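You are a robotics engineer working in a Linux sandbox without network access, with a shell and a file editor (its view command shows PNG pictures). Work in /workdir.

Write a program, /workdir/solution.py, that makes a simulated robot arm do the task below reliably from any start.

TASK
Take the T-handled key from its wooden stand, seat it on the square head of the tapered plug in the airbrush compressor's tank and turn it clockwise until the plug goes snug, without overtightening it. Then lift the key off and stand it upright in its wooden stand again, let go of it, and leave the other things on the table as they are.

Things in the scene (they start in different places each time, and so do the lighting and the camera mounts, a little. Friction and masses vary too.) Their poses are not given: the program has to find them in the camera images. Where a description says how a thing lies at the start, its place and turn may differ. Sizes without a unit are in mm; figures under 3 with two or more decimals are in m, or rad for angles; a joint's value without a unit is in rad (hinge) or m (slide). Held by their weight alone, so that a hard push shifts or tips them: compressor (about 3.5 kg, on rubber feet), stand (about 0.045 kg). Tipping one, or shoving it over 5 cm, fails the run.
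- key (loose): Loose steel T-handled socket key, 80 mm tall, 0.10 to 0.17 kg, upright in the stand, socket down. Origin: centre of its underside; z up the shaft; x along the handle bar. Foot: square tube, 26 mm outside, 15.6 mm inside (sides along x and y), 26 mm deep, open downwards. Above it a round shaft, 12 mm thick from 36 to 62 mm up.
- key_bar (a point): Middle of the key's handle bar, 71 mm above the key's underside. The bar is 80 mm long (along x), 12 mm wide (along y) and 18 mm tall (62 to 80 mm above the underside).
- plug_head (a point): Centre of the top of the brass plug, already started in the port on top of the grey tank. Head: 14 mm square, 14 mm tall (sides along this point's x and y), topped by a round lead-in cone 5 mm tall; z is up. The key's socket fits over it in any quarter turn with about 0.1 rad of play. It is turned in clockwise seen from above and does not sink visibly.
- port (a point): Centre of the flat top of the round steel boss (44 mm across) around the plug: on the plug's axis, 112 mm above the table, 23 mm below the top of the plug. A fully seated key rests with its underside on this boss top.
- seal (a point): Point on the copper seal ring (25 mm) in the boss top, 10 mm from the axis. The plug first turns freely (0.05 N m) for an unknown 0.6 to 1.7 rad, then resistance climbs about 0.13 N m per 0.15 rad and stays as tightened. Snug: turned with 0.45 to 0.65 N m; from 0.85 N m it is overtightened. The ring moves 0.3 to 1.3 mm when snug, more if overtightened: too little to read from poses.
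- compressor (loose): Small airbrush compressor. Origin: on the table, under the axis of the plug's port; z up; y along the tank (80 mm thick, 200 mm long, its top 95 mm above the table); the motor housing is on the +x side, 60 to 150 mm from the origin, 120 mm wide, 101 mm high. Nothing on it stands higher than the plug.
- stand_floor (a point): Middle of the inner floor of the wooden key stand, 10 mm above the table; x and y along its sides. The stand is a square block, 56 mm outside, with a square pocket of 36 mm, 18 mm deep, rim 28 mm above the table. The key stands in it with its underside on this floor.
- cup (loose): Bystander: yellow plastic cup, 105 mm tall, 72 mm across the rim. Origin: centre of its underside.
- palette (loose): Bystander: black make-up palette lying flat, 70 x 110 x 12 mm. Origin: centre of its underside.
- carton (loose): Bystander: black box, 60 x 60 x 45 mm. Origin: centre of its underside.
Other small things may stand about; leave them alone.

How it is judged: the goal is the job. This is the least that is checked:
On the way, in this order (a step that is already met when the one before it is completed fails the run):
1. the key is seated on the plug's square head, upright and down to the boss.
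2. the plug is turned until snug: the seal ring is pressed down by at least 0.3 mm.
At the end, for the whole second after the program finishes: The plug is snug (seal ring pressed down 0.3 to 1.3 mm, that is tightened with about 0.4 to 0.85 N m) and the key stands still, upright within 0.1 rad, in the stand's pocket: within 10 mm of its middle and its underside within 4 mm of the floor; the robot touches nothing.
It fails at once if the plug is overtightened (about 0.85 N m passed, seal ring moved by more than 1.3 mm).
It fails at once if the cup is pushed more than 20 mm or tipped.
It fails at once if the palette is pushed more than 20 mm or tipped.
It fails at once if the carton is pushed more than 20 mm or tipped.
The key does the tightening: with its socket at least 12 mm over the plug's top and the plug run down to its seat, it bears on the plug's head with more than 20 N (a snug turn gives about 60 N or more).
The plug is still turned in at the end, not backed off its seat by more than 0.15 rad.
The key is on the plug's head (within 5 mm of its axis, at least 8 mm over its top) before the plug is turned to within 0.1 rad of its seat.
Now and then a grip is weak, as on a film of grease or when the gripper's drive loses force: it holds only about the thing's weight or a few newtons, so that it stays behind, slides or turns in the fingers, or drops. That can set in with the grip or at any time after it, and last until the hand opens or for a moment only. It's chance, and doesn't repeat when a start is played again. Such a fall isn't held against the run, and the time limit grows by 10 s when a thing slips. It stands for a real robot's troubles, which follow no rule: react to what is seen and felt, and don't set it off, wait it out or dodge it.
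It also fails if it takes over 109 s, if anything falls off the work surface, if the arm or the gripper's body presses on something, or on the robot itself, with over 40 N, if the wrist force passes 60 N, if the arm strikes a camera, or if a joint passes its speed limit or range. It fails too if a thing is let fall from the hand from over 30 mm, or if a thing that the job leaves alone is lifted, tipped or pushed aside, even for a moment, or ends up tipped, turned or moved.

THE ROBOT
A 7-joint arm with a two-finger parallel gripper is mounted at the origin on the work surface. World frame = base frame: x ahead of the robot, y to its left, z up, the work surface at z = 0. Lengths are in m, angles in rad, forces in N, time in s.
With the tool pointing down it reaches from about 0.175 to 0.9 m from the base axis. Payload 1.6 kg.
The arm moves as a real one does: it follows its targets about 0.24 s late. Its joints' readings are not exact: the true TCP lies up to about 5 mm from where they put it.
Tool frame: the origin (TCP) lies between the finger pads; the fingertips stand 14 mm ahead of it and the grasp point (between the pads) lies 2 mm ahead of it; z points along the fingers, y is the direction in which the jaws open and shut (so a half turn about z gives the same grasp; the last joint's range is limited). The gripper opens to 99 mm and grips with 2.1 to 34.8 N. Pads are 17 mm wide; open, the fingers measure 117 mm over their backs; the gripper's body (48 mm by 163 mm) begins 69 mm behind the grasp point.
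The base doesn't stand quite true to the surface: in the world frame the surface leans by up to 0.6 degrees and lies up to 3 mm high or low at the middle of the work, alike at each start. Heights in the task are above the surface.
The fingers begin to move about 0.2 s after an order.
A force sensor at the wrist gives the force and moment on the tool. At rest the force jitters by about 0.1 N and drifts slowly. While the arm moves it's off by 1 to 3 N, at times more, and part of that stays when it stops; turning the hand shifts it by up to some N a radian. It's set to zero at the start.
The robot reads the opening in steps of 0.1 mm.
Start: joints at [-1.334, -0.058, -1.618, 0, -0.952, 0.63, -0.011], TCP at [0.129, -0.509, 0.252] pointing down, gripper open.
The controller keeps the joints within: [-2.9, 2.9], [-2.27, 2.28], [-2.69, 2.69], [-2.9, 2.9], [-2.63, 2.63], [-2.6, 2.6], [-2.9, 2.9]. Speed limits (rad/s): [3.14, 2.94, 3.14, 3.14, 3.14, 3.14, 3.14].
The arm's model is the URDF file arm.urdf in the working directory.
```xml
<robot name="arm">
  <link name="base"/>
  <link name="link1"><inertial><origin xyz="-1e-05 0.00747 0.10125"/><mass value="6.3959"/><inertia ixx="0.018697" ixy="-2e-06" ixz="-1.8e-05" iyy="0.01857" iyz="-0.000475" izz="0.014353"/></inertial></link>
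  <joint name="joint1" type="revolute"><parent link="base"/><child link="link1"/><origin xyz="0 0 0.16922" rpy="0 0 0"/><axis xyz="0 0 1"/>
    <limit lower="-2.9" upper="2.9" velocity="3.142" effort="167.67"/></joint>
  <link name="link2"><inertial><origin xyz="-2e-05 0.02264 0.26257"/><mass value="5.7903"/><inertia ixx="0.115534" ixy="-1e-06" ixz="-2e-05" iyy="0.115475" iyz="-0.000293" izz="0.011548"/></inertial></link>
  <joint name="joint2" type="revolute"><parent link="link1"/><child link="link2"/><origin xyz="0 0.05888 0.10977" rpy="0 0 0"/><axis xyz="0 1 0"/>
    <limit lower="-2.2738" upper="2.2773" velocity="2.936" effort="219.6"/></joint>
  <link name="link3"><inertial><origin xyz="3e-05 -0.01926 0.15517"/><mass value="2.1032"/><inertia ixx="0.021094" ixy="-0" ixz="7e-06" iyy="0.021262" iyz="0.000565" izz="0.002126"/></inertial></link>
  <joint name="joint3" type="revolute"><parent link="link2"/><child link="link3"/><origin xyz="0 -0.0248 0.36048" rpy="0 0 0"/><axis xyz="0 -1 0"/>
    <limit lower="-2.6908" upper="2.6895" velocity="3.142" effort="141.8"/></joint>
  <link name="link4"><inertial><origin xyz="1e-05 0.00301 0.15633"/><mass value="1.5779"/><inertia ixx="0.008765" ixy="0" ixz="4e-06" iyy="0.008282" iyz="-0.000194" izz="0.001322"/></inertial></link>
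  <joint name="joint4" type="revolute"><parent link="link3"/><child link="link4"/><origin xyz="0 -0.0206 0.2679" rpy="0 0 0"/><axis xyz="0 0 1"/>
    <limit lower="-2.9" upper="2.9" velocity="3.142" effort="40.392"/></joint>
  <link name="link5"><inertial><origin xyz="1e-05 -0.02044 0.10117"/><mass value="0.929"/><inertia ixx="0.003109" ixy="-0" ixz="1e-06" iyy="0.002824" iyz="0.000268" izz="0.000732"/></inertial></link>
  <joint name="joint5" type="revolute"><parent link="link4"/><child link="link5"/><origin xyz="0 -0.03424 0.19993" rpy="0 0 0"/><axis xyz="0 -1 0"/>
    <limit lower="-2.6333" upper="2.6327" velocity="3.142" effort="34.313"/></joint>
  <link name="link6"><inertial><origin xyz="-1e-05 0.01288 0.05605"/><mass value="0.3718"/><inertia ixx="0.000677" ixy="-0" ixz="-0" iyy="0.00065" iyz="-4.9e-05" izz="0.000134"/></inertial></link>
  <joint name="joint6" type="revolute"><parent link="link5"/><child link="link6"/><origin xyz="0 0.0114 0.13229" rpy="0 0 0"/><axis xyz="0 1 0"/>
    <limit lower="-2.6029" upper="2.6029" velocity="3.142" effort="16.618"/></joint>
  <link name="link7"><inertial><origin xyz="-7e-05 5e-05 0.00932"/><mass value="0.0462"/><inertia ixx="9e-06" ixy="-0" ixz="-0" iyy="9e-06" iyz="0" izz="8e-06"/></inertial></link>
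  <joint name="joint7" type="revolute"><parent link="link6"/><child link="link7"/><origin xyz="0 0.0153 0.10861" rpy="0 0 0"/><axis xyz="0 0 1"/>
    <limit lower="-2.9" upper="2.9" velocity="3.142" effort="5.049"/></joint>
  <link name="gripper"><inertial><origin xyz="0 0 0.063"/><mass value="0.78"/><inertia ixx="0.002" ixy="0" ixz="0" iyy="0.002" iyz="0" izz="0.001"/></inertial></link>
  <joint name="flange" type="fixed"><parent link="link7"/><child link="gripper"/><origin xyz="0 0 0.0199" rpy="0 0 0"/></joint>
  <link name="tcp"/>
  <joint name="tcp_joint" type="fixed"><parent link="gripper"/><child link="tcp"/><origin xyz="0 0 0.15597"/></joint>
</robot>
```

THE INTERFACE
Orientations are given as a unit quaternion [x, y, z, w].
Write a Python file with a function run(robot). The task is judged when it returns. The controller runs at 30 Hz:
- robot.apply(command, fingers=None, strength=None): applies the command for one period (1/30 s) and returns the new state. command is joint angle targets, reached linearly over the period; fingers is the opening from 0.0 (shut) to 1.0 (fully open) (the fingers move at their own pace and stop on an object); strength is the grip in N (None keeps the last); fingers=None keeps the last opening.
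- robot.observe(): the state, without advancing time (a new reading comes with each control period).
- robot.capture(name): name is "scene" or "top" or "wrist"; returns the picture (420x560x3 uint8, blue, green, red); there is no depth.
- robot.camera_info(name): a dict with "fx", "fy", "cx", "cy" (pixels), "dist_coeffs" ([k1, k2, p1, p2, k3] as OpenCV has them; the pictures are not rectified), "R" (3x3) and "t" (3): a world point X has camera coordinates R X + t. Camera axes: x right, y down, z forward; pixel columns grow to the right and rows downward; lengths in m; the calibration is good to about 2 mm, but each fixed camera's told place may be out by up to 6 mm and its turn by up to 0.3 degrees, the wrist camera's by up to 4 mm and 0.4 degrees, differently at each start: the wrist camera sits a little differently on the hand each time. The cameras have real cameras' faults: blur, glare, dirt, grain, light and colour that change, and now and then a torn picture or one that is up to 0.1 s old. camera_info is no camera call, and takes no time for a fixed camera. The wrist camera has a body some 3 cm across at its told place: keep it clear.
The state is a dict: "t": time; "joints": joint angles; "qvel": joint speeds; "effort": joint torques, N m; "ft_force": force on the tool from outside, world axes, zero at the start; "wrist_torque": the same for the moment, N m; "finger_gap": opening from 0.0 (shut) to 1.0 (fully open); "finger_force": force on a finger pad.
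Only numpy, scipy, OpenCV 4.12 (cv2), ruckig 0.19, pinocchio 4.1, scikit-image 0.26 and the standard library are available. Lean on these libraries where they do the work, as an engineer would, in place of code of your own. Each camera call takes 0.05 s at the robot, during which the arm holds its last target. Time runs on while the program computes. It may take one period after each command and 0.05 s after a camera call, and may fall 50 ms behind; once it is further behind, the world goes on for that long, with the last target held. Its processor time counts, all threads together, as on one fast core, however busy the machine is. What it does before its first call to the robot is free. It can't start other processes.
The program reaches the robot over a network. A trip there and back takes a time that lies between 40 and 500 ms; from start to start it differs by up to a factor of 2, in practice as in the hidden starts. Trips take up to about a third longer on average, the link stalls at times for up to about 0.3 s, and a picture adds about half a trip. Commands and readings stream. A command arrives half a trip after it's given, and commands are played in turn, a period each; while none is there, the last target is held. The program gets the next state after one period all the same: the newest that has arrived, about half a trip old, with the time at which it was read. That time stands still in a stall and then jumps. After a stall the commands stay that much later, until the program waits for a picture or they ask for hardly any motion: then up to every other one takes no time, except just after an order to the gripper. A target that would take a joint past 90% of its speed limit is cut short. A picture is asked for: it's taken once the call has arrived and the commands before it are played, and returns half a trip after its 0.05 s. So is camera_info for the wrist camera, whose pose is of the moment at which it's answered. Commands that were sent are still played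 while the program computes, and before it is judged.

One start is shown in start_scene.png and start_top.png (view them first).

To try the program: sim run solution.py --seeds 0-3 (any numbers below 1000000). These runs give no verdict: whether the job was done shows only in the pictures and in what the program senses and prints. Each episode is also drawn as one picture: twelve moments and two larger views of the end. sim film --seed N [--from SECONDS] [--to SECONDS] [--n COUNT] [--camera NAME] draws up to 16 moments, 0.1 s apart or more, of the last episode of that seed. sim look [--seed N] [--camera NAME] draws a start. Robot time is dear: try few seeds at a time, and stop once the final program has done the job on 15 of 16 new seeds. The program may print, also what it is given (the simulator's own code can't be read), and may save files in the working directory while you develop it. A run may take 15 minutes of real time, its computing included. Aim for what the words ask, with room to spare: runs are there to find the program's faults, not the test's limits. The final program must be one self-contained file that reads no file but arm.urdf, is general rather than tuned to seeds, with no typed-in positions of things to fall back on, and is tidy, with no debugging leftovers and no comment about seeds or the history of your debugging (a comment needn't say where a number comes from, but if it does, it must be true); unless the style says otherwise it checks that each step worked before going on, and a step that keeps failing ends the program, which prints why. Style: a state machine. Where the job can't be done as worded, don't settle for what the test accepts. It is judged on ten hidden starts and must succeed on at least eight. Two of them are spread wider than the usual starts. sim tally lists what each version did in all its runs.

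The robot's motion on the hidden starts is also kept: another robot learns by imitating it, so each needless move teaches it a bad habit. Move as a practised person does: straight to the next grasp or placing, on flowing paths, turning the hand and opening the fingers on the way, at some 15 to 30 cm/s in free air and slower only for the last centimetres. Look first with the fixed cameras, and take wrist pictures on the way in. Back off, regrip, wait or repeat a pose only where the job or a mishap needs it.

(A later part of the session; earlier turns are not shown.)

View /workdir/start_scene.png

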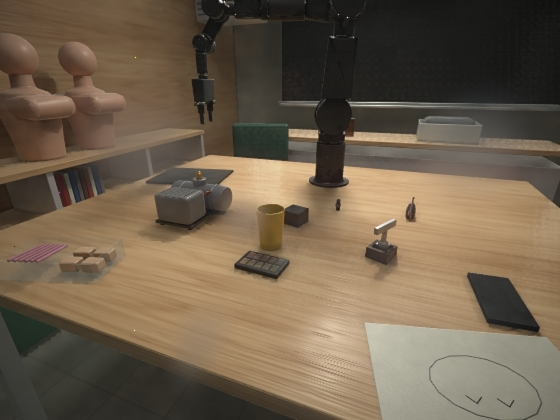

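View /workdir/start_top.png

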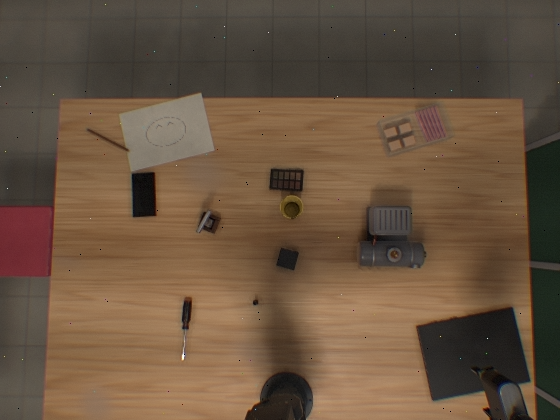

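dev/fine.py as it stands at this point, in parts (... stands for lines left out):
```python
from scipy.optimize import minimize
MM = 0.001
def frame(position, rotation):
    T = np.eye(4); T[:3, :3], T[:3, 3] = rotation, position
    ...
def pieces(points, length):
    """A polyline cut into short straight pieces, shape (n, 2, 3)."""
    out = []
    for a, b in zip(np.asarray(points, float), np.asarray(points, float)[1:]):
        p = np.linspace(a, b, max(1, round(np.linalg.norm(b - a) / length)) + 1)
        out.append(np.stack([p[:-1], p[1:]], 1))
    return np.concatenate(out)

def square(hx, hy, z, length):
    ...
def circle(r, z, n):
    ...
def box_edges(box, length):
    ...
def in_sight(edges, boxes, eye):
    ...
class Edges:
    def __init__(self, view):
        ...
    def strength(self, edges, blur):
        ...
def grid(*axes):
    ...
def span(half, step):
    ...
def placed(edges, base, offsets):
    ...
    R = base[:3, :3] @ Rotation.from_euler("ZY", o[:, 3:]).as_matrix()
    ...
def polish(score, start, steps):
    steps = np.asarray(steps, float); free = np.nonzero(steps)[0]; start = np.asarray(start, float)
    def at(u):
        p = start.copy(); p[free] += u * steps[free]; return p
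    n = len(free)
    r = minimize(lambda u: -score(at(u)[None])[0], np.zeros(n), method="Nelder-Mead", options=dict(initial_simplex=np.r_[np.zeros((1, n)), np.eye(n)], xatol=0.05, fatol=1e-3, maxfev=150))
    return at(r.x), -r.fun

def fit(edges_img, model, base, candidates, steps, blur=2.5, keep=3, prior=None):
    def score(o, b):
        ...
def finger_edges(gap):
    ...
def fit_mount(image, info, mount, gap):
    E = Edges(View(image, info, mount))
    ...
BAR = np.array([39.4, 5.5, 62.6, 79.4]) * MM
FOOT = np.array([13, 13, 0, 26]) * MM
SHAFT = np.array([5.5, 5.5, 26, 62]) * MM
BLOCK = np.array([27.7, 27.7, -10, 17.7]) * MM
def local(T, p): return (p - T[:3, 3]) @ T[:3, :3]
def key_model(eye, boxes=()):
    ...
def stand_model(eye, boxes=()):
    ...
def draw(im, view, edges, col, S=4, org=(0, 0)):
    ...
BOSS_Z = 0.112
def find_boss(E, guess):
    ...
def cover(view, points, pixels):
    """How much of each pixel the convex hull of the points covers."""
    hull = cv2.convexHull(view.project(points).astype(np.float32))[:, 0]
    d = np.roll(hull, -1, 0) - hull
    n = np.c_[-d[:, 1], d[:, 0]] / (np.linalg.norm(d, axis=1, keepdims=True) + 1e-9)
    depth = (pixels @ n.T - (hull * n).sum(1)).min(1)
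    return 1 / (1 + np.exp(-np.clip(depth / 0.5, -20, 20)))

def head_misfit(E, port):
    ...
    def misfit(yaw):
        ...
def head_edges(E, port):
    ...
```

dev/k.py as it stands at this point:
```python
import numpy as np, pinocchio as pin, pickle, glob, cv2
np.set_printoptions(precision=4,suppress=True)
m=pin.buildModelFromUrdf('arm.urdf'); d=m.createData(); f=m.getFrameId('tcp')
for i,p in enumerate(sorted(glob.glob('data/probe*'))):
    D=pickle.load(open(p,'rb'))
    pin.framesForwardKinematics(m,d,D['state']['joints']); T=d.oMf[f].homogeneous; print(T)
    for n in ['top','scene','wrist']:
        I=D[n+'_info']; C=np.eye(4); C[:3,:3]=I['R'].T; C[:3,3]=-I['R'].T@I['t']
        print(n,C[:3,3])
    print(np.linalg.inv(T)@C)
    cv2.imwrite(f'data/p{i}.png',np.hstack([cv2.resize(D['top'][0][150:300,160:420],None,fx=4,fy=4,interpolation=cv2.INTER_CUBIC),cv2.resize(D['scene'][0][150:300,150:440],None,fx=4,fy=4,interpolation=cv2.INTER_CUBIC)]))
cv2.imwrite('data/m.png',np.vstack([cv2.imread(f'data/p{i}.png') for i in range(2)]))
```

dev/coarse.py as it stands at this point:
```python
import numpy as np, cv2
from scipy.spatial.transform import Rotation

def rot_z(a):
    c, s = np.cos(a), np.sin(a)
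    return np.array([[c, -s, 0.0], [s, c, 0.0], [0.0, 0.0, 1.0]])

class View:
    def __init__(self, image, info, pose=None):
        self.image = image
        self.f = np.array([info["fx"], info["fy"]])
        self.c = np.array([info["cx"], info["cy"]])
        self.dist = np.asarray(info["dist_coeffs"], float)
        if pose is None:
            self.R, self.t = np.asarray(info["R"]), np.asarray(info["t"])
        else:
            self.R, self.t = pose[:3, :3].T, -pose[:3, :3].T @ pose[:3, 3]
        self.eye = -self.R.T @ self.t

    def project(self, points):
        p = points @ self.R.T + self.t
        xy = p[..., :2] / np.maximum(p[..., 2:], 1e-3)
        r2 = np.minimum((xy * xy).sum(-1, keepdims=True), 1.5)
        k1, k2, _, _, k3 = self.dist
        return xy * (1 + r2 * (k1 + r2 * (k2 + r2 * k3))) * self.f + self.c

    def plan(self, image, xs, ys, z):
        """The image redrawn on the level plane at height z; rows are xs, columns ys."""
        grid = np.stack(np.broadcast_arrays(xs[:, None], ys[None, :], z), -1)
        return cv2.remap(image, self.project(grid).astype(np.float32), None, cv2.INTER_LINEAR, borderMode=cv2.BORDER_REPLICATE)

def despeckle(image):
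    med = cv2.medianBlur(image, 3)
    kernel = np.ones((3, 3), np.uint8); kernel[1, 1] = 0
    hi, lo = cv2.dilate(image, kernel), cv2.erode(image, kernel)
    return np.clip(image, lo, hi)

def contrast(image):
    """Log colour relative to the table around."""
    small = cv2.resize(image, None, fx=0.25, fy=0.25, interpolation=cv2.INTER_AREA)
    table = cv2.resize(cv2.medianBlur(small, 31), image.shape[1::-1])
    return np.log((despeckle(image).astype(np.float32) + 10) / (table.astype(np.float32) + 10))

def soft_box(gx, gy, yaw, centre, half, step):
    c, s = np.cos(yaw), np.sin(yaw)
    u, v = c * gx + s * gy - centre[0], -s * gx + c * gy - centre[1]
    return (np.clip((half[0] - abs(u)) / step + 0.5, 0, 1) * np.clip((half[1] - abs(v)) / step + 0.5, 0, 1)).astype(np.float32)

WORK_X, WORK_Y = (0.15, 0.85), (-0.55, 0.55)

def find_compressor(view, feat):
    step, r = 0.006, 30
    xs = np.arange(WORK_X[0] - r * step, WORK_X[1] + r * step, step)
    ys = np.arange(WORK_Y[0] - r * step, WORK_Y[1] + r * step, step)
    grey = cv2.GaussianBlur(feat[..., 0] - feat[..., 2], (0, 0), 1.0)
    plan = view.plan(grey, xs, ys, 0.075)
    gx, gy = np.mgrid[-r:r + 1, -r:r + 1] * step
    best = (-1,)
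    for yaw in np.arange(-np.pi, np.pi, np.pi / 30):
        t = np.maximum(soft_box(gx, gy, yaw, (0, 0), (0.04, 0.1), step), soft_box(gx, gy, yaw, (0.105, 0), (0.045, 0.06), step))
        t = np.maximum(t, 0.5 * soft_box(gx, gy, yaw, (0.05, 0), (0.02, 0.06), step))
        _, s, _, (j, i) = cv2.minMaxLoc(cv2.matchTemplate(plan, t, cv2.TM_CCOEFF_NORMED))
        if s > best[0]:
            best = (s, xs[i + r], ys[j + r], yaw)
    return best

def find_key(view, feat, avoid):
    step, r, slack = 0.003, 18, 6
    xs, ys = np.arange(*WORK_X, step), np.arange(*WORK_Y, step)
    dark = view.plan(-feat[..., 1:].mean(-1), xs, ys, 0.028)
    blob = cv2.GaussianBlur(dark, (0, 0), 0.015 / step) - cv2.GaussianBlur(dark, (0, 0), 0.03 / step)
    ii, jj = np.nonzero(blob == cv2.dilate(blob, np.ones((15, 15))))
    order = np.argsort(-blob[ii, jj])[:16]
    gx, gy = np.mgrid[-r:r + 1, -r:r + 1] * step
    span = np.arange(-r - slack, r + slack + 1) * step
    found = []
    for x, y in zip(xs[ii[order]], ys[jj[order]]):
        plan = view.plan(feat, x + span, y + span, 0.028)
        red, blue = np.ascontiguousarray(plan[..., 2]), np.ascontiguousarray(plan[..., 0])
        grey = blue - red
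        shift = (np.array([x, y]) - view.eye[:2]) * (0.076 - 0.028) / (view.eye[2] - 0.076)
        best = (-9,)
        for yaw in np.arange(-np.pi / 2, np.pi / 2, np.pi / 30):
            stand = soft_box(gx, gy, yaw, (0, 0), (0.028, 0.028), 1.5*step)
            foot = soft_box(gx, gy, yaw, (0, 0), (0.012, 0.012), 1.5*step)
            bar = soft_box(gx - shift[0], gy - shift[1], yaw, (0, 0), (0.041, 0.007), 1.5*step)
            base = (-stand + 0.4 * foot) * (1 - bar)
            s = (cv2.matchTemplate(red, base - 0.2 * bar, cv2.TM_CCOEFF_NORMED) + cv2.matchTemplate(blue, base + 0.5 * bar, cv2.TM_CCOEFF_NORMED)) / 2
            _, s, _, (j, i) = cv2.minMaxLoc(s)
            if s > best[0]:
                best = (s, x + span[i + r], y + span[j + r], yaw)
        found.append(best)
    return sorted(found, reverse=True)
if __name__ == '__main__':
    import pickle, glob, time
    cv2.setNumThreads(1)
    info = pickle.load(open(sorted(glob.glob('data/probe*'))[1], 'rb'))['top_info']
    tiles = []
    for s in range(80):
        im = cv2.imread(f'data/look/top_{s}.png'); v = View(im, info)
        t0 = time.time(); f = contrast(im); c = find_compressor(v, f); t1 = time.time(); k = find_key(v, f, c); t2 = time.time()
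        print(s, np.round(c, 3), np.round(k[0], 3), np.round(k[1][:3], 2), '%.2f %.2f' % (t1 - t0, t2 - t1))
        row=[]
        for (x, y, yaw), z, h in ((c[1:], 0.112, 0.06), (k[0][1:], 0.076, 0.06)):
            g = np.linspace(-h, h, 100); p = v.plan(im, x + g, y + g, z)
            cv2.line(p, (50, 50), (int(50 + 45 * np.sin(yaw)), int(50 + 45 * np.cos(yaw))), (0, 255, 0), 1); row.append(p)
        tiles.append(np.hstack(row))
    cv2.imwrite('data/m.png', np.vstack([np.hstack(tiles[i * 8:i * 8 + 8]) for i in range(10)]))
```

```bash
cd /workdir; cat > solution.py <<'E'
"""Tighten the compressor's plug with the T-handled key and put the key back in its stand.

The top camera gives rough places, the wrist camera exact ones on the way in, and the wrist's
force sensor guides the seating and the turn.  Hand poses are arrays (x, y, z, yaw, tilt): yaw is
the direction of the held key's bar, tilt a turn about the jaws' axis, away from pointing down.
"""
from collections import Counter, deque

import cv2
import numpy as np
import pinocchio as pin
from numpy.lib.stride_tricks import sliding_window_view
from ruckig import InputParameter, Ruckig, Trajectory
from scipy.optimize import minimize
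from scipy.spatial.transform import Rotation

MM = 0.001
DT = 1 / 30
QUARTER = np.pi / 2
UP = np.array([0.0, 0.0, 1.0])
DOWN = np.diag([-1.0, 1.0, -1.0])   # the tool's axes at yaw 0 and tilt 0

# The things.  Boxes are (half x, half y, bottom, top), drawn in a little where edges are rounded.
BAR = np.array([39.4, 5.5, 62.6, 79.4]) * MM
SHAFT = np.array([5.5, 5.5, 26, 62]) * MM
FOOT = np.array([13, 13, 0, 26]) * MM
BLOCK = np.array([27.7, 27.7, -10, 17.7]) * MM   # the stand, from its inner floor
HEAD = np.array([7, 7, 4, 18]) * MM              # the plug's square, from the boss top
BAR_WIDTH = 12 * MM
FLOOR_Z, BOSS_Z, PLUG_HEIGHT = 10 * MM, 112 * MM, 23 * MM
WORK_X, WORK_Y = (0.15, 0.85), (-0.55, 0.55)     # the part of the table that is searched

# The hand.
FULL_GAP, OPEN_GAP = 99 * MM, 42 * MM
GRIP = 34.8
HOLD = 68 * MM          # height of the TCP above the held key's underside
LEVER = 0.22            # from the force sensor to the held key's socket
TRAVEL, NEAR = 0.28, 0.10                        # speeds, m/s
CARRY_Z = 0.165         # the key's underside clears everything on the table at this height
WRIST_LIMIT = 2.8

# The turn.
FREE_TORQUE, SNUG_TORQUE = 0.05, 0.47
LONGEST_TURN = 2.65


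class Failure(Exception):
    """A step that cannot be done; ends the program."""


class KeyLost(Exception):
    """The fingers have closed on nothing."""


# ---------------------------------------------------------------------------------- geometry

def frame(position, yaw=0.0, tilt=0.0):
    T = np.eye(4)
    T[:3, :3] = Rotation.from_euler("ZY", [yaw, tilt]).as_matrix()
    T[:3, 3] = position
    return T


def yaw_of(T):
    return np.arctan2(-T[0, 1], T[1, 1])


def local(T, point):
    return (point - T[:3, 3]) @ T[:3, :3]


def nearest(angle, period, to):
    """The angle equal to `angle` modulo `period` that lies nearest to `to`."""
    return angle + period * np.round((to - angle) / period)


def span(half, step):
    n = round(half / step)
    return np.arange(-n, n + 1) * step


def grid(*axes):
    return np.stack(np.meshgrid(*axes, indexing="ij"), -1).reshape(-1, len(axes))


def pieces(points, length):
    """A polyline cut into short straight pieces, shape (n, 2, 3)."""
    points, out = np.asarray(points, float), []
    for a, b in zip(points, points[1:]):
        p = np.linspace(a, b, max(1, round(np.linalg.norm(b - a) / length)) + 1)
        out.append(np.stack([p[:-1], p[1:]], 1))
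    return np.concatenate(out)


def corners(hx, hy, z):
    return np.array([(hx, hy, z), (-hx, hy, z), (-hx, -hy, z), (hx, -hy, z)])


def rectangle(hx, hy, z, length):
    return pieces(corners(hx, hy, z)[[0, 1, 2, 3, 0]], length)


def circle(radius, z, count):
    a = np.linspace(0, 2 * np.pi, count + 1)
    radius *= 1 + (np.pi / count) ** 2 / 3
    return pieces(np.c_[radius * np.cos(a), radius * np.sin(a), np.full(count + 1, z)], 1.0)


def box_edges(box, length):
    hx, hy, bottom, top = box
    posts = [pieces(ends, length) for ends in zip(corners(hx, hy, bottom), corners(hx, hy, top))]
    return np.concatenate([rectangle(hx, hy, bottom, length), rectangle(hx, hy, top, length), *posts])


def in_sight(edges, boxes, eye):
    """The edge pieces that the eye sees past the boxes."""
    p = edges.mean(1)
    ray, seen = eye - p + 1e-9, np.ones(len(p), bool)
    for hx, hy, bottom, top in boxes:
        a, b = ([-hx, -hy, bottom] - p + 1e-5) / ray, ([hx, hy, top] - p - 1e-5) / ray
        enter, leave = np.minimum(a, b).max(1), np.maximum(a, b).min(1)
        seen &= (enter > leave) | (leave < 0)
    return edges[seen]


def stress_ends(edges, times):
    """Repeats the few pieces that run along y, which alone fix the place along x."""
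    across = abs(edges[:, 0, 1] - edges[:, 1, 1]) > 2 * MM
    return np.concatenate([edges] + [edges[across]] * times)


def key_edges(eye, hiding=()):
    edges = np.concatenate([box_edges(BAR, 10 * MM), box_edges(FOOT, 9 * MM)])
    return stress_ends(in_sight(edges, [BAR, SHAFT, FOOT, *hiding], eye), 1)


def stand_edges(eye, hiding=()):
    edges = np.concatenate([box_edges(BLOCK, 11 * MM), rectangle(18.3 * MM, 18.3 * MM, BLOCK[3], 12 * MM)])
    return in_sight(edges, [BLOCK, *hiding], eye)


def finger_edges(gap):
    """The fingers' outline as the wrist camera sees it, in the tool frame."""
    back = [[(-7.6, 3.3, 12), (-7.6, 6.2, 12), (-7.7, 8.2, -23.3)],
            [(-11.9, 4.5, -30), (-11.9, 8.5, -30), (-11.6, 9.8, -52)]]
    pad = {-1: [(-6.8, 3, 10.4), (-6.8, 0.2, 10.4), (-7.1, 0.2, -31), (7.1, 0.2, -31), (7.1, 3, -31)],
           1: [(6.8, 0.2, 10.4), (7.1, 0.2, -31), (7.1, 3, -31)]}
    lines = [(np.array(line) * MM + [0, gap / 2, 0]) * [1, side, 1]
             for side in (-1, 1) for line in back + [pad[side]]]
    return stress_ends(np.concatenate([pieces(line, 12 * MM) for line in lines]), 1)


def placed(edges, base, offsets):
    """The edges moved by each of the offsets (x, y, z, yaw, tilt) in the frame `base`."""
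    R = base[:3, :3] @ Rotation.from_euler("ZY", offsets[:, 3:]).as_matrix()
    t = offsets[:, :3] @ base[:3, :3].T + base[:3, 3]
    return (edges.reshape(-1, 3) @ R.transpose(0, 2, 1) + t[:, None]).reshape(len(offsets), -1, 2, 3)


# ------------------------------------------------------------------------------------ vision

class View:
    """A picture with its camera; `pose` is the camera's frame in the frame that points are given in."""

    def __init__(self, image, info, pose):
        ring = np.ones((3, 3), np.uint8)
        ring[1, 1] = 0
        self.image = np.clip(image, cv2.erode(image, ring), cv2.dilate(image, ring))   # no hot pixels
        self.focal, self.centre = np.array([info["fx"], info["fy"]]), np.array([info["cx"], info["cy"]])
        self.radial = np.asarray(info["dist_coeffs"])[[0, 1, 4]]
        self.pose = pose
        opponent = np.float32([[1 / 3, 1 / 3, 1 / 3], [-0.8, 0, 0.8], [-0.6, 1.2, -0.6]])
        self.tones = cv2.transform(np.sqrt(self.image + np.float32(4)), opponent)   # light, warm, green
        self.blurred = {}

    @property
    def eye(self):
        return self.pose[:3, 3]

    def project(self, points):
        p = local(self.pose, points.reshape(-1, 3)).reshape(points.shape)
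        xy = p[..., :2] / np.maximum(p[..., 2:], MM)
        r2 = np.minimum(xy[..., :1] ** 2 + xy[..., 1:] ** 2, 1.5)
        k1, k2, k3 = self.radial
        return (xy * (1 + r2 * (k1 + r2 * (k2 + r2 * k3))) * self.focal + self.centre).astype(np.float32)

    @staticmethod
    def sample(image, pixels):
        return cv2.remap(image, pixels, None, cv2.INTER_LINEAR, borderMode=cv2.BORDER_REPLICATE)

    def plan(self, image, xs, ys, z):
        """The image redrawn on the level plane at height z, with a row per x and a column per y."""
        return self.sample(image, self.project(grid(xs, ys, [z]).reshape(len(xs), len(ys), 3)))

    def against_table(self):
        """Log colour relative to the surrounding table, which cancels light and white balance."""
        small = cv2.resize(self.image, None, fx=0.25, fy=0.25, interpolation=cv2.INTER_AREA)
        table = cv2.resize(cv2.medianBlur(small, 31), self.image.shape[1::-1])
        return np.log((self.image + np.float32(10)) / (table + np.float32(10)))

    def support(self, edges, blur):
        """How clearly (0 to 1) the picture shows each set of edges, shape (sets, pieces, 2, 3)."""
        if blur not in self.blurred:
            self.blurred[blur] = cv2.GaussianBlur(self.tones, (0, 0), 0.7 * blur)
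        image, uv = self.blurred[blur], self.project(edges)
        start, along = uv[..., 0, :], uv[..., 1, :] - uv[..., 0, :]
        normal = along[..., ::-1] * np.float32([blur, -blur]) / (np.hypot(along[..., :1], along[..., 1:]) + 1e-3)
        jump = sum(self.sample(image, start + t * along + normal) - self.sample(image, start + t * along - normal)
                   for t in (1 / 6, 1 / 2, 5 / 6))
        size = np.sqrt(np.einsum("...i,...i", jump, jump)) / 3
        return (size / (size + 1)).mean(-1)

    def fit(self, edges, base, offsets, steps, spread, blur=1.5, tries=3):
        """The frame near `base` in which the edges best match the picture, and their support there.

        The best few of the given offsets are polished along the axes that have a step.  `spread`
        is the offset expected along each axis; larger ones need better support.
        """
        steps, free = np.asarray(steps, float), np.nonzero(steps)[0]

        def score(trials, blur):
            return self.support(placed(edges, base, trials), blur) - 0.005 * ((trials / spread) ** 2).sum(1)

        def polish(start):
            def at(u):
                return start + np.eye(5)[free].T @ u * steps
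            simplex = np.eye(len(free) + 1, len(free), -1)
            result = minimize(lambda u: -score(at(u)[None], 1.0)[0], simplex[0], method="Nelder-Mead",
                              options=dict(initial_simplex=simplex, xatol=0.05, fatol=1e-3, maxfev=150))
            return -result.fun, at(result.x)

        rough, results = score(offsets, blur), []
        for _ in range(tries):
            start = offsets[np.argmax(rough)]
            rough[(abs(offsets - start) <= 2.6 * steps + 1e-9).all(1)] = -1
            results.append(polish(start))
        quality, best = max(results, key=lambda result: result[0])
        return base @ frame(best[:3], *best[3:]), quality

    def cover(self, points, pixels):
        """How much of each pixel the convex hull of the points covers."""
        hull = cv2.convexHull(self.project(points))[:, 0]
        side = np.roll(hull, -1, 0) - hull
        inward = np.c_[-side[:, 1], side[:, 0]] / (np.linalg.norm(side, axis=1, keepdims=True) + 1e-9)
        depth = (pixels @ inward.T - (hull * inward).sum(1)).min(1)
        return 0.5 + 0.5 * np.tanh(depth)


def camera_pose(info):
    T = np.eye(4)
    T[:3, :3], T[:3, 3] = info["R"], info["t"]
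    return np.linalg.inv(T)


def patch(xy, yaw, centre, half, soft):
    """A soft-edged rectangle on the points xy, in a frame turned by yaw."""
    c, s = np.cos(yaw), np.sin(yaw)
    u, v = c * xy[:, 0] + s * xy[:, 1] - centre[0], c * xy[:, 1] - s * xy[:, 0] - centre[1]
    inside = np.clip((half[0] - abs(u)) / soft + 0.5, 0, 1) * np.clip((half[1] - abs(v)) / soft + 0.5, 0, 1)
    return inside.astype(np.float32)


def spot_compressor(top):
    """The compressor's frame and a score, from its grey footprint in the top picture."""
    step, reach = 6 * MM, 30
    xs, ys = (np.arange(low - reach * step, high + reach * step, step) for low, high in (WORK_X, WORK_Y))
    colour = top.against_table()
    plan = top.plan(cv2.GaussianBlur(colour[..., 0] - colour[..., 2], (0, 0), 1.0), xs, ys, 0.075)
    xy, found = grid(*[span(reach * step, step)] * 2), []
    for yaw in np.arange(-np.pi, np.pi, np.pi / 30):
        shape = (patch(xy, yaw, (0, 0), (0.04, 0.1), step) + patch(xy, yaw, (0.105, 0), (0.045, 0.06), step)
                 + 0.5 * patch(xy, yaw, (0.05, 0), (0.01, 0.06), step))
        match = cv2.matchTemplate(plan, shape.reshape(2 * reach + 1, -1), cv2.TM_CCOEFF_NORMED)
        _, score, _, (j, i) = cv2.minMaxLoc(match)
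        found.append((frame([xs[i + reach], ys[j + reach], 0], yaw), score))
    return max(found, key=lambda result: result[1])


def spot_key(top):
    """The key's frame and a score, from the top picture: a pale bar across a dark square."""
    step, reach, slack, rim_z, bar_z = 3 * MM, 18, 6, 0.028, 0.086
    colour = top.against_table()
    xs, ys = np.arange(*WORK_X, step), np.arange(*WORK_Y, step)
    dark = top.plan(-colour[..., 1:].mean(-1), xs, ys, rim_z)
    blobs = cv2.GaussianBlur(dark, (0, 0), 0.015 / step) - cv2.GaussianBlur(dark, (0, 0), 0.03 / step)
    peaks = np.argwhere(blobs == cv2.dilate(blobs, np.ones((15, 15))))
    peaks = peaks[np.argsort(-blobs[tuple(peaks.T)])[:16]]

    def correlation(windows, shapes):
        a, b = (m - m.mean(1, keepdims=True) for m in (windows, shapes))
        return a @ b.T / (np.outer(np.linalg.norm(a, axis=1), np.linalg.norm(b, axis=1)) + 1e-6)

    yaws = np.arange(-QUARTER, QUARTER, np.pi / 30)[:, None]
    xy, shifts = grid(*[span(reach * step, step)] * 2), grid(*[span(slack * step, step)] * 2)
    around, soft = span((reach + slack) * step, step), 1.5 * step
    stand = 0.4 * patch(xy, yaws, (0, 0), (0.012, 0.012), soft) - patch(xy, yaws, (0, 0), (0.028, 0.028), soft)
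    found = []
    for place in np.c_[xs[peaks[:, 0]], ys[peaks[:, 1]]]:
        plan = top.plan(colour, place[0] + around, place[1] + around, rim_z)
        blue, red = (sliding_window_view(plan[..., c], (2 * reach + 1,) * 2).reshape(len(shifts), -1) for c in (0, 2))
        raised = xy - (place - top.eye[:2]) * (bar_z - rim_z) / (top.eye[2] - bar_z)
        bar = patch(raised, yaws, (0, 0), (0.041, 0.007), soft)
        left, middle, right = (patch(raised, yaws, (0, side), (0.028, 0.003), soft) for side in (-0.011, 0, 0.011))
        left, middle, right = (blue @ m.T / m.sum(1) for m in (left, middle, right))
        score = (correlation(red, stand * (1 - bar) - 0.2 * bar) + correlation(blue, stand * (1 - bar) + 0.5 * bar)) / 2
        score += np.clip(middle - np.maximum(left, right), -0.1, 0.25)
        i, j = np.unravel_index(np.argmax(score), score.shape)
        found.append((frame([*(place + shifts[i]), FLOOR_Z], yaws[j, 0]), score[i, j]))
    return max(found, key=lambda result: result[1])


def fit_fingers(view, gap):
    """The frame in which the fingers show in a wrist view given in the tool frame."""
    offsets = grid(span(6 * MM, MM), span(6 * MM, MM), [0], [0], [0])
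    return view.fit(finger_edges(gap), np.eye(4), offsets, [0.7 * MM, 0.7 * MM, MM, 0.004, 0],
                    [1, 1, 3 * MM, 0.007, 1], tries=2)


def fit_stand(view, guess, reach, hiding):
    offsets = grid(span(reach, 2 * MM), span(reach, 2 * MM), [0], span(12 * reach, 0.075), [0])
    return view.fit(stand_edges(local(guess, view.eye), hiding), guess, offsets, [MM, MM, 2 * MM, 0.03, 0],
                    [1, 1, 6 * MM, 10, 1], blur=2.5)


def fit_upright_key(view, guess, hiding=()):
    offsets = grid(span(6 * MM, MM), span(6 * MM, MM), [0], span(0.33, 0.03), [0])
    return view.fit(key_edges(local(guess, view.eye), hiding), guess, offsets, [0.7 * MM, 0.7 * MM, MM, 0.015, 0],
                    [1, 1, 3 * MM, 10, 1])


def fit_port(view, guess):
    """The middle of the boss top: a warm disc within a grey ring, then the circles' edges."""
    around, reach = span(50 * MM, MM), 23
    warmth = view.plan(np.ascontiguousarray(view.tones[..., 1]), guess[0] + around, guess[1] + around, guess[2] + 5 * MM)
    radius = np.hypot(*np.mgrid[-reach:reach + 1, -reach:reach + 1])
    disc, ring = radius < 12, (radius > 15) & (radius < 22)
    match = cv2.matchTemplate(warmth, np.float32(disc / disc.sum() - ring / ring.sum()), cv2.TM_CCOEFF_NORMED)
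    j, i = cv2.minMaxLoc(match)[3]
    base = frame(guess + [around[i + reach], around[j + reach], 0])
    edges = np.concatenate([circle(21.4 * MM, 0, 28), circle(12.4 * MM, 0, 16), circle(3.5 * MM, PLUG_HEIGHT, 8)])
    offsets = grid(span(5 * MM, 0.7 * MM), span(5 * MM, 0.7 * MM), [0], [0], [0])
    port, quality = view.fit(in_sight(edges, [HEAD], local(base, view.eye)), base, offsets,
                             [0.5 * MM, 0.5 * MM, MM, 0, 0], [1, 1, 2 * MM, 1, 1], tries=2)
    return port[:3, 3], quality


def fit_head(view, port):
    """The yaw of the plug's square and how distinct it is (0 to 1).

    For each yaw the plug's faces are drawn and given the colours that best explain the picture;
    the yaw that leaves the least unexplained wins.
    """
    middle = view.project(port + 12 * MM * UP)
    radius = 13.5 * MM * view.focal[0] / np.linalg.norm(view.eye - port) + 2
    pixels = np.round(middle) + grid(span(radius, 1), span(radius, 1))
    pixels = pixels[np.linalg.norm(pixels - middle, axis=1) < radius]
    colours = view.sample(view.tones, np.float32(pixels)[None])[0] * [0.6, 1, 2]

    def solid(*rings):
        return view.cover(np.concatenate([circle(r * MM, z * MM, 16)[:, 0] for r, z in rings]) + port, pixels)

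    seal, collar, tip, cone = solid((12.5, 0)), solid((7.5, 0), (7.5, 4)), solid((3.5, 23)), solid((7, 18), (3.5, 23))
    out = pixels - view.project(port + 20 * MM * UP)
    u, v = (out / (np.linalg.norm(out, axis=1, keepdims=True) + 1)).T
    crown = [tip] + [cone * (1 - tip) * shade for shade in (1, u, v, u * v, u * u)]
    ground = [collar] + [part * shade for part in (seal, 1 - seal) for shade in (1, *((pixels - middle) / radius).T)]

    def misfit(yaw):
        low, high = (corners(*HEAD[:2], z) @ frame(port, yaw)[:3, :3].T + port for z in HEAD[2:])
        body, lid = (np.maximum(view.cover(points, pixels), cone) for points in (np.r_[low, high], high))
        k = np.argmin(np.linalg.norm(high - view.eye, axis=1))
        left, right = (view.cover(np.r_[low[[k, n]], high[[k, n]]], pixels) for n in (k - 1, k - 3))
        share = left / (left + right + 1e-6)
        A = np.stack(crown + [lid - cone, (body - lid) * share, (body - lid) * (1 - share)]
                     + [(1 - body) * part for part in ground], 1)
        paint = np.linalg.solve(A.T @ A + 1e-3 * np.eye(A.shape[1]), A.T @ colours)
        return ((colours - A @ paint) ** 2).mean()

    yaws = np.arange(0, QUARTER, QUARTER / 48)
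    misfits = np.array([misfit(yaw) for yaw in yaws])
    return yaws[np.argmin(misfits)], 1 - misfits.min() / misfits.mean()


# --------------------------------------------------------------------------------------- arm

def tool_frame(pose):
    T = frame(pose[:3], *pose[3:])
    T[:3, :3] = T[:3, :3] @ DOWN
    return T


def progress(length, speed):
    """The share of a leg done after each period, from rest to rest with limited jerk."""
    limits, trajectory = InputParameter(1), Trajectory(1)
    limits.current_position, limits.target_position = [0.0], [length]
    limits.max_velocity, limits.max_acceleration, limits.max_jerk = [speed], [0.7], [3.5]
    Ruckig(1).calculate(limits, trajectory)
    times = np.linspace(0, trajectory.duration, int(trajectory.duration / DT) + 2)[1:]
    return np.array([trajectory.at_time(t)[0][0] for t in times]) / length


def flowing_path(start, legs):
    """Poses along straight legs (pose, speed, blend); the next leg sets in `blend` before one's end."""
    at, begin, parts = start, 0, []
    for pose, speed, blend in legs:
        change = np.asarray(pose) - at
        length = max(np.linalg.norm(change[:3]), 0.18 * np.linalg.norm(change[3:]), 1e-5)
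        done = progress(length, speed)
        parts.append((begin, done, change))
        at, begin = at + change, begin + np.searchsorted(done, 1 - blend / length - 1e-9) + 1
    ticks = np.arange(max(begin + len(done) for begin, done, _ in parts))
    return start + sum(np.interp(ticks - begin, np.arange(len(done)), done, left=0)[:, None] * change
                       for begin, done, change in parts)


class Arm:
    """Streams hand poses to the robot and keeps its latest readings."""

    def __init__(self, robot):
        self.robot = robot
        self.model = pin.buildModelFromUrdf("arm.urdf")
        self.data, self.tcp = self.model.createData(), self.model.getFrameId("tcp")
        self.state = robot.observe()
        self.joints = np.array(self.state["joints"])
        self.pose = self.measured
        self.wrenches = deque(maxlen=8)
        self.bias = np.zeros(6)
        self.opening, self.holding = FULL_GAP, False

    def forward(self, joints):
        pin.framesForwardKinematics(self.model, self.data, np.asarray(joints))
        return self.data.oMf[self.tcp].homogeneous

    def inverse(self, pose, joints):
        """Joints for a pose near that of `joints`, sparing the forearm's roll."""
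        goal, weights = tool_frame(pose), np.array([1, 1, 1, 0.05, 1, 1, 1])
        for _ in range(3):
            T = self.forward(joints)
            error = np.r_[goal[:3, 3] - T[:3, 3], pin.log3(goal[:3, :3] @ T[:3, :3].T)]
            J = pin.computeFrameJacobian(self.model, self.data, joints, self.tcp, pin.LOCAL_WORLD_ALIGNED)
            joints = joints + weights * (J.T @ np.linalg.solve(J * weights @ J.T + 1e-6 * np.eye(6), error))
        return joints

    @property
    def tool(self):
        return self.forward(self.state["joints"])

    @property
    def measured(self):
        T = self.tool
        return np.r_[T[:3, 3], yaw_of(T), 0.0]

    @property
    def gap(self):
        return self.state["finger_gap"] * FULL_GAP

    @property
    def wrench(self):
        return np.mean(list(self.wrenches)[-3:], 0) - self.bias

    @property
    def side_force(self):
        """The level force on the key's foot, from the moments, which drift far less than the forces."""
        wrench = self.wrench
        return np.array([-wrench[4], wrench[3]]) / LEVER

    def tare(self):
        self.bias = np.mean(self.wrenches, 0)

    def step(self, pose):
        self.pose = np.array(pose)
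        self.joints = self.inverse(self.pose, self.joints)
        self.state = self.robot.apply(self.joints, self.opening / FULL_GAP, GRIP)
        self.wrenches.append(np.r_[self.state["ft_force"], self.state["wrist_torque"]])

    def check_hold(self):
        if self.holding and self.gap < BAR_WIDTH / 2:
            raise KeyLost

    def move(self, *legs, until=lambda: False):
        """Follows the legs, braking early if `until` comes true or the key is lost; True if all were done."""
        path = flowing_path(self.pose, legs)
        for i, pose in enumerate(path):
            self.step(pose)
            if until() or (self.holding and self.gap < BAR_WIDTH / 2):
                for at in i + np.cumsum(np.linspace(1, 0, 9)[1:]):
                    self.step([np.interp(at, np.arange(len(path)), axis) for axis in path.T])
                self.check_hold()
                return False
        return True

    def wait(self, until, longest):
        """Holds the pose until the condition is met; False if it is not met in time."""
        for _ in range(round(longest / DT)):
            if until():
                return True
            self.step(self.pose)
            self.check_hold()
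        return until()

    def arrive(self, within):
        goal = tool_frame(self.pose)
        self.wait(lambda: np.linalg.norm((self.tool - goal)[:3] * [0.1, 0.1, 0.1, 1]) < within, 1.5)


# --------------------------------------------------------------------------------------- job

class Job:
    """The state machine: each state is a method that returns the next state, or None at the end."""

    TRIES = 5

    def __init__(self, robot):
        self.robot, self.arm = robot, Arm(robot)
        self.wrist_info = robot.camera_info("wrist")
        self.mount = np.linalg.inv(self.arm.tool) @ camera_pose(self.wrist_info)
        self.calibrated = False
        self.stand = self.key = self.port = self.head_yaw = None
        self.in_hand = np.array([0, 0, -HOLD])   # the key's underside from the TCP, in the frame of a hand pose
        self.snug = False

    def run(self):
        state, visits = self.survey, Counter()
        while state:
            visits[state] += 1
            if visits[state] > self.TRIES:
                raise Failure(f"the step '{state.__name__}' keeps failing")
            self.say(state.__name__)
            try:
                state = state()
            except KeyLost:
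                raise Failure("key lost")

    def say(self, text):
        print(f"{self.arm.state['t']:5.1f} s  {text}")

    def look(self):
        """A wrist view in the world frame, once the hand has nearly come to rest."""
        self.arm.arrive(5 * MM)
        image = self.robot.capture("wrist")
        self.arm.state = self.robot.observe()
        return View(image, self.wrist_info, self.arm.tool @ self.mount)

    def hand_for(self, underside, yaw):
        """The hand pose that puts the held key's underside at a point."""
        return np.r_[underside - frame(underside, yaw)[:3, :3] @ self.in_hand, yaw, 0.0]

    @staticmethod
    def easy_yaw(place):
        """The hand's yaw over a place with the last joint in the middle of its range."""
        return np.arctan2(place[1], place[0])

    def survey(self):
        info = self.robot.camera_info("top")
        top = View(self.robot.capture("top"), info, camera_pose(info))
        (compressor, compressor_score), (self.stand, key_score) = spot_compressor(top), spot_key(top)
        self.say(f"  scores {compressor_score:.2f} {key_score:.2f}")
        if compressor_score < 0.55 or key_score < 0.7:
            return self.survey
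        self.port = compressor[:3, 3] + BOSS_Z * UP
        return self.approach_key

    def approach_key(self):
        arm, place = self.arm, self.stand[:3, 3]
        yaw = nearest(yaw_of(self.stand), np.pi, self.easy_yaw(place))
        arm.opening = OPEN_GAP
        arm.move((self.hand_for(place + 0.11 * UP, yaw), TRAVEL, 0.15), (self.hand_for(place + 0.055 * UP, yaw), NEAR, 0))
        return self.sight_key

    def sight_key(self):
        arm, view = self.arm, self.look()
        if not self.calibrated:
            view.pose = self.mount
            fingers, quality = fit_fingers(view, arm.gap)
            self.say(f"  fingers {np.round(fingers[:3, 3] / MM, 1)} {quality:.2f}")
            if quality < 0.35:
                return self.sight_key
            self.mount, self.calibrated = np.linalg.inv(fingers) @ self.mount, True
            view.pose = arm.tool @ self.mount
        stand, stand_quality = fit_stand(view, self.stand, 26 * MM, [BAR])
        key, key_quality = fit_upright_key(view, stand, [BLOCK - [0, 0, 0, 2 * MM]])
        self.say(f"  stand {np.round(stand[:3, 3] / MM, 1)} {stand_quality:.2f} key {np.round(key[:3, 3] / MM, 1)} {key_quality:.2f}")
        if min(stand_quality, key_quality) < 0.28:
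            return self.sight_key
        self.port = self.port + (stand - self.stand)[:3, 3]   # the top camera is off alike for both
        self.stand, self.key = stand, key
        self.key[2, 3] = stand[2, 3]
        return self.grasp

    def grasp(self):
        arm = self.arm
        self.in_hand = np.array([0, 0, -HOLD])
        pose = self.hand_for(self.key[:3, 3], nearest(yaw_of(self.key), np.pi, arm.pose[3]))
        arm.tare()
        if not arm.move((pose + [0, 0, 0.028, 0, 0], NEAR, 0.02), (pose, 0.06, 0), until=lambda: arm.wrench[2] > 6):
            raise Failure("blocked")
        arm.arrive(6 * MM)
        for arm.opening in np.linspace(OPEN_GAP, BAR_WIDTH, 10):
            arm.step(arm.pose)
        arm.opening = 0.0
        arm.wait(lambda: arm.state["finger_force"] > 0.7 * GRIP, 1.5)
        if abs(arm.gap - BAR_WIDTH) > 1.5 * MM:
            raise Failure("grasp")
        arm.holding = True
        return self.carry_to_plug

    def carry_to_plug(self):
        arm = self.arm
        yaw = max(arm.pose[3], self.easy_yaw(self.port) - WRIST_LIMIT + LONGEST_TURN + QUARTER / 2)
        beside = self.port + frame(self.port, yaw)[:3, :3] @ [-0.02, 0.012, PLUG_HEIGHT + 0.025]
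        lifted = np.r_[arm.pose[:2], beside[2] + HOLD, arm.pose[3:]]
        arm.move((lifted, TRAVEL, 0.05), (self.hand_for(beside, yaw), TRAVEL, 0))
        return self.sight_plug

    def sight_plug(self):
        view = self.look()
        port, quality = fit_port(view, self.port)
        yaw, distinct = fit_head(view, port)
        self.say(f"  port {np.round(port / MM, 1)} from {np.round(self.port / MM, 1)} {quality:.2f} yaw {yaw:.2f} {distinct:.2f}")
        if quality < 0.3 or distinct < 0.08:
            return self.sight_plug
        self.port, self.head_yaw = port, yaw
        return self.seat

    def seat(self):
        arm = self.arm
        yaw = nearest(self.head_yaw, QUARTER, arm.pose[3])
        seated = self.hand_for(self.port, yaw)
        arm.tare()
        arm.move((seated + [0, 0, PLUG_HEIGHT + 0.015, 0, 0], 0.2, 0.02), (seated + [0, 0, PLUG_HEIGHT + 0.003, 0, 0], 0.03, 0))
        arm.tare()
        pose, pressed = arm.pose.copy(), 0
        while pressed < 20:
            height, force = arm.measured[2] - seated[2], arm.wrench[2]
            if height < -7 * MM:
                raise Failure("no boss")
            pose[:2] += np.clip(0.6 * MM * arm.side_force, -4 * MM, 4 * MM) * DT
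            if force > 3:
                pressed += 1
                pose[2] = arm.measured[2] - 0.8 * MM
                if height < 7 * MM:
                    self.say(f"  seated at {height / MM:.1f}")
                    pose[2] = arm.measured[2]
                    self.pose_seated = pose
                    arm.step(pose)
                    return self.tighten
            else:
                pose[2] -= (0.018 if 10 * MM < height < 15.5 * MM else 0.008) * DT
            arm.step(pose)
            arm.check_hold()
        raise Failure("blocked seat")

    def tighten(self):
        arm = self.arm
        pose, speed, start = arm.pose.copy(), 0.0, arm.pose[3]
        axis = pose[:3] + frame(pose[:3], pose[3])[:3, :3] @ self.in_hand
        zero, free, torque = arm.bias[5], [], 0
        while torque < SNUG_TORQUE:
            turned = start - arm.measured[3] if abs(start - arm.measured[3]) < np.pi else 1
            torque = arm.wrench[5] + arm.bias[5] - zero
            if turned > 0.25 and (len(free) < 5 or torque < FREE_TORQUE + 0.03):
                free.append(arm.wrench[5] + arm.bias[5])
                zero = np.median(free[-10:]) - FREE_TORQUE
            wanted = 0.55 if torque < 0.1 else 0.25 if torque < 0.33 else 0.12
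            speed += np.clip(wanted - speed, -2 * DT, 2 * DT)
            axis[:2] += np.clip(0.5 * MM * arm.side_force, -3 * MM, 3 * MM) * DT
            axis[2] += np.clip(0.1 * MM * (arm.wrench[2] - 1), -MM, MM) * DT
            arm.step(self.hand_for(axis, arm.pose[3] - speed * DT))
            arm.check_hold()
            if arm.joints[6] > WRIST_LIMIT:
                raise Failure("wrist limit")
        arm.arrive(0.6 * MM)
        arm.wait(lambda: False, 0.3)
        self.say(f"  torque {arm.wrench[5] + arm.bias[5] - zero:.2f} after {start - arm.pose[3]:.2f}")
        self.snug = True
        return self.carry_to_stand

    def carry_to_stand(self):
        arm, place = self.arm, self.stand[:3, 3]
        eased = arm.pose + [0, 0, 0, 0.24, 0]
        lifted = eased + [0, 0, PLUG_HEIGHT + 0.025, 0, 0]
        easy = self.easy_yaw(place)
        yaw = nearest(yaw_of(self.stand), np.pi, np.clip(eased[3], easy - 1, easy + 1))
        over = self.hand_for(place, yaw)
        over[2] = lifted[2]
        arm.move((eased, NEAR, 0.003), (lifted, NEAR, 0.015), (over, TRAVEL, 0.04), (self.hand_for(place + 0.06 * UP, yaw), 0.2, 0))
        return self.sight_stand

    def sight_stand(self):
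        view = self.look()
        stand, quality = fit_stand(view, self.stand, 10 * MM, [FOOT + [0, 0, 0.06, 0.06], BAR + [0, 0, 0.06, 0.06]])
        self.say(f"  stand {np.round(stand[:3, 3] / MM, 1)} {quality:.2f}")
        if quality < 0.25:
            return self.sight_stand
        self.stand[:2] = stand[:2]
        return self.place

    def place(self):
        arm = self.arm
        down = self.hand_for(self.stand[:3, 3], nearest(yaw_of(self.stand), QUARTER, arm.pose[3]))
        arm.tare()
        arm.move((down + [0, 0, 0.025, 0, 0], NEAR, 0.01), (down + [0, 0, 0.004, 0, 0], 0.03, 0), until=lambda: arm.wrench[2] > 4)
        if arm.move((down - [0, 0, 0.007, 0, 0], 0.006, 0), until=lambda: arm.wrench[2] > 2.5):
            raise Failure("no floor")
        self.say(f"  floor at {(arm.measured[2] - down[2]) / MM:.1f}")
        arm.step(np.r_[arm.pose[:2], arm.measured[2], arm.pose[3:]])
        return self.release

    def release(self):
        arm = self.arm
        arm.holding, arm.opening = False, OPEN_GAP
        arm.wait(lambda: arm.gap > 2 * BAR_WIDTH, 1.5)
        arm.move((arm.pose + [0, 0, 0.06, 0, 0], 0.2, 0))
        view = self.look()
        key, quality = fit_upright_key(view, self.stand, [BLOCK - [0, 0, 0, 2 * MM]])
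        self.say(f"  key in stand {np.round(local(self.stand, key[:3, 3]) / MM, 1)} {quality:.2f}")
        return None


def run(robot):
    cv2.setNumThreads(1)
    try:
        Job(robot).run()
    except Failure as failure:
        print(f"Stopped: {failure}.")
E
cat > dev/wrap.py <<'E'

# ---- dev wrapper
import pickle as _pk, time as _tm
_real_run = run
_LOG = dict(log=[], pics=[], said=[], tag='')
_job = []
_init = Job.__init__
def _i(self, robot):
    _job.append(self); _init(self, robot)
Job.__init__ = _i
_say = Job.say
def _s(self, text):
    if not text.startswith(' ') and ' ' not in text: _LOG['tag'] = text
    _LOG['said'].append((self.arm.state['t'], text)); _say(self, text)
Job.say = _s
class _R:
    def __init__(s, r): s.r = r
    def observe(s): return s.r.observe()
    def camera_info(s, n):
        i = s.r.camera_info(n); _LOG[n + '_info'] = i; return i
    def capture(s, n):
        im = s.r.capture(n); j = _job[0]; st = s.r.observe()
        _LOG['pics'].append(dict(cam=n, name=_LOG['tag'], im=im, T=j.arm.forward(st['joints']), state=st, vars={k: np.array(v) for k, v in vars(j).items() if isinstance(v, np.ndarray)})); return im
    def apply(s, q, f=None, g=None):
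        st = s.r.apply(q, f, g); a = _job[0].arm
        _LOG['log'].append(dict(st, goal=a.pose.copy(), cmd=np.array(q), tag=_LOG['tag'], tcp=a.forward(st['joints']), opening=f)); return st
def run(robot):
    name = '%s_%d' % (_PREFIX, int(abs(robot.camera_info('top')['t'][0]) * 1e7) % 100000)
    print('log', name)
    try:
        _real_run(_R(robot))
    finally:
        _pk.dump(_LOG, open('/workdir/data/%s.pkl' % name, 'wb'))
E
cat > dev/go.sh <<'E'
#!/bin/bash
# go.sh prefix seeds [extra.py]
cd /workdir; (cat solution.py; echo "_PREFIX='$1'"; cat dev/wrap.py; [ -n "$3" ] && cat $3) > dev/logged.py
sim run dev/logged.py --seeds $2 > data/out_$1_$2.txt 2>&1
python3 - <<P
import re,os
t=open('data/out_$1_$2.txt').read()
for s,n in re.findall(r'seed (\d+): .*?log (\S+)',t,re.S):
    if os.path.exists(f'data/{n}.pkl'): os.rename(f'data/{n}.pkl',f'data/$1_s{s}.pkl')
print('\n'.join(l for l in t.splitlines() if 'drawn' not in l and 'printed' not in l and ' log ' not in l))
P
E
chmod +x dev/go.sh
cat > dev/t0.py <<'E'
import sys; sys.path.insert(0,'.')
from solution import *
import pickle, glob, time
cv2.setNumThreads(1)
info = pickle.load(open(sorted(glob.glob('data/probe*'))[1], 'rb'))['top_info']
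tiles = []; S=[]
for s in range(80):
    im = cv2.imread(f'data/look/top_{s}.png'); v = View(im, info, camera_pose(info))
    t0 = time.time(); c,cs = spot_compressor(v); t1 = time.time(); k,ks = spot_key(v); t2 = time.time()
    S.append((cs,ks))
    g = np.linspace(-.06, .06, 100); p = v.plan(im, k[0,3] + g, k[1,3] + g, .086); yaw=yaw_of(k)
    cv2.line(p, (50, 50), (int(50 + 45 * np.sin(yaw)), int(50 + 45 * np.cos(yaw))), (0, 255, 0), 1); tiles.append(p)
    im2=im.copy(); u=v.project(k[:3,3]+[0,0,.03]).astype(int); im2[u[1]-18:u[1]+18,u[0]-18:u[0]+18]=np.median(im[u[1]-25:u[1]+25,u[0]-25:u[0]+25],(0,1))
    S[-1]+=(spot_key(View(im2, info, camera_pose(info)))[1],)
S=np.array(S); print(t1-t0,t2-t1,np.sort(S,0)[:6],np.sort(S,0)[-6:])
cv2.imwrite('data/m.png', np.vstack([np.hstack(tiles[i * 16:i * 16 + 16]) for i in range(5)]))
E
python3 dev/t0.py
```

View /workdir/data/m.png

```text
0.03734540939331055 0.07097578048706055 [[0.7573539  0.6712659  0.60231781]
 [0.75735438 0.72008562 0.61242288]
 [0.76750779 0.74093223 0.61398339]
 [0.76960766 0.86963522 0.62201613]
 [0.77396816 0.90579426 0.62510061]
 [0.79014766 0.9252044  0.6307627 ]] [[0.9214921  1.11418056 0.72238576]
 [0.92532611 1.12103379 0.72478026]
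 [0.92673057 1.12506366 0.72670805]
 [0.92847174 1.12743998 0.73110831]
 [0.93260795 1.12920415 0.74137127]
 [0.93359721 1.12958992 0.74505711]]
```

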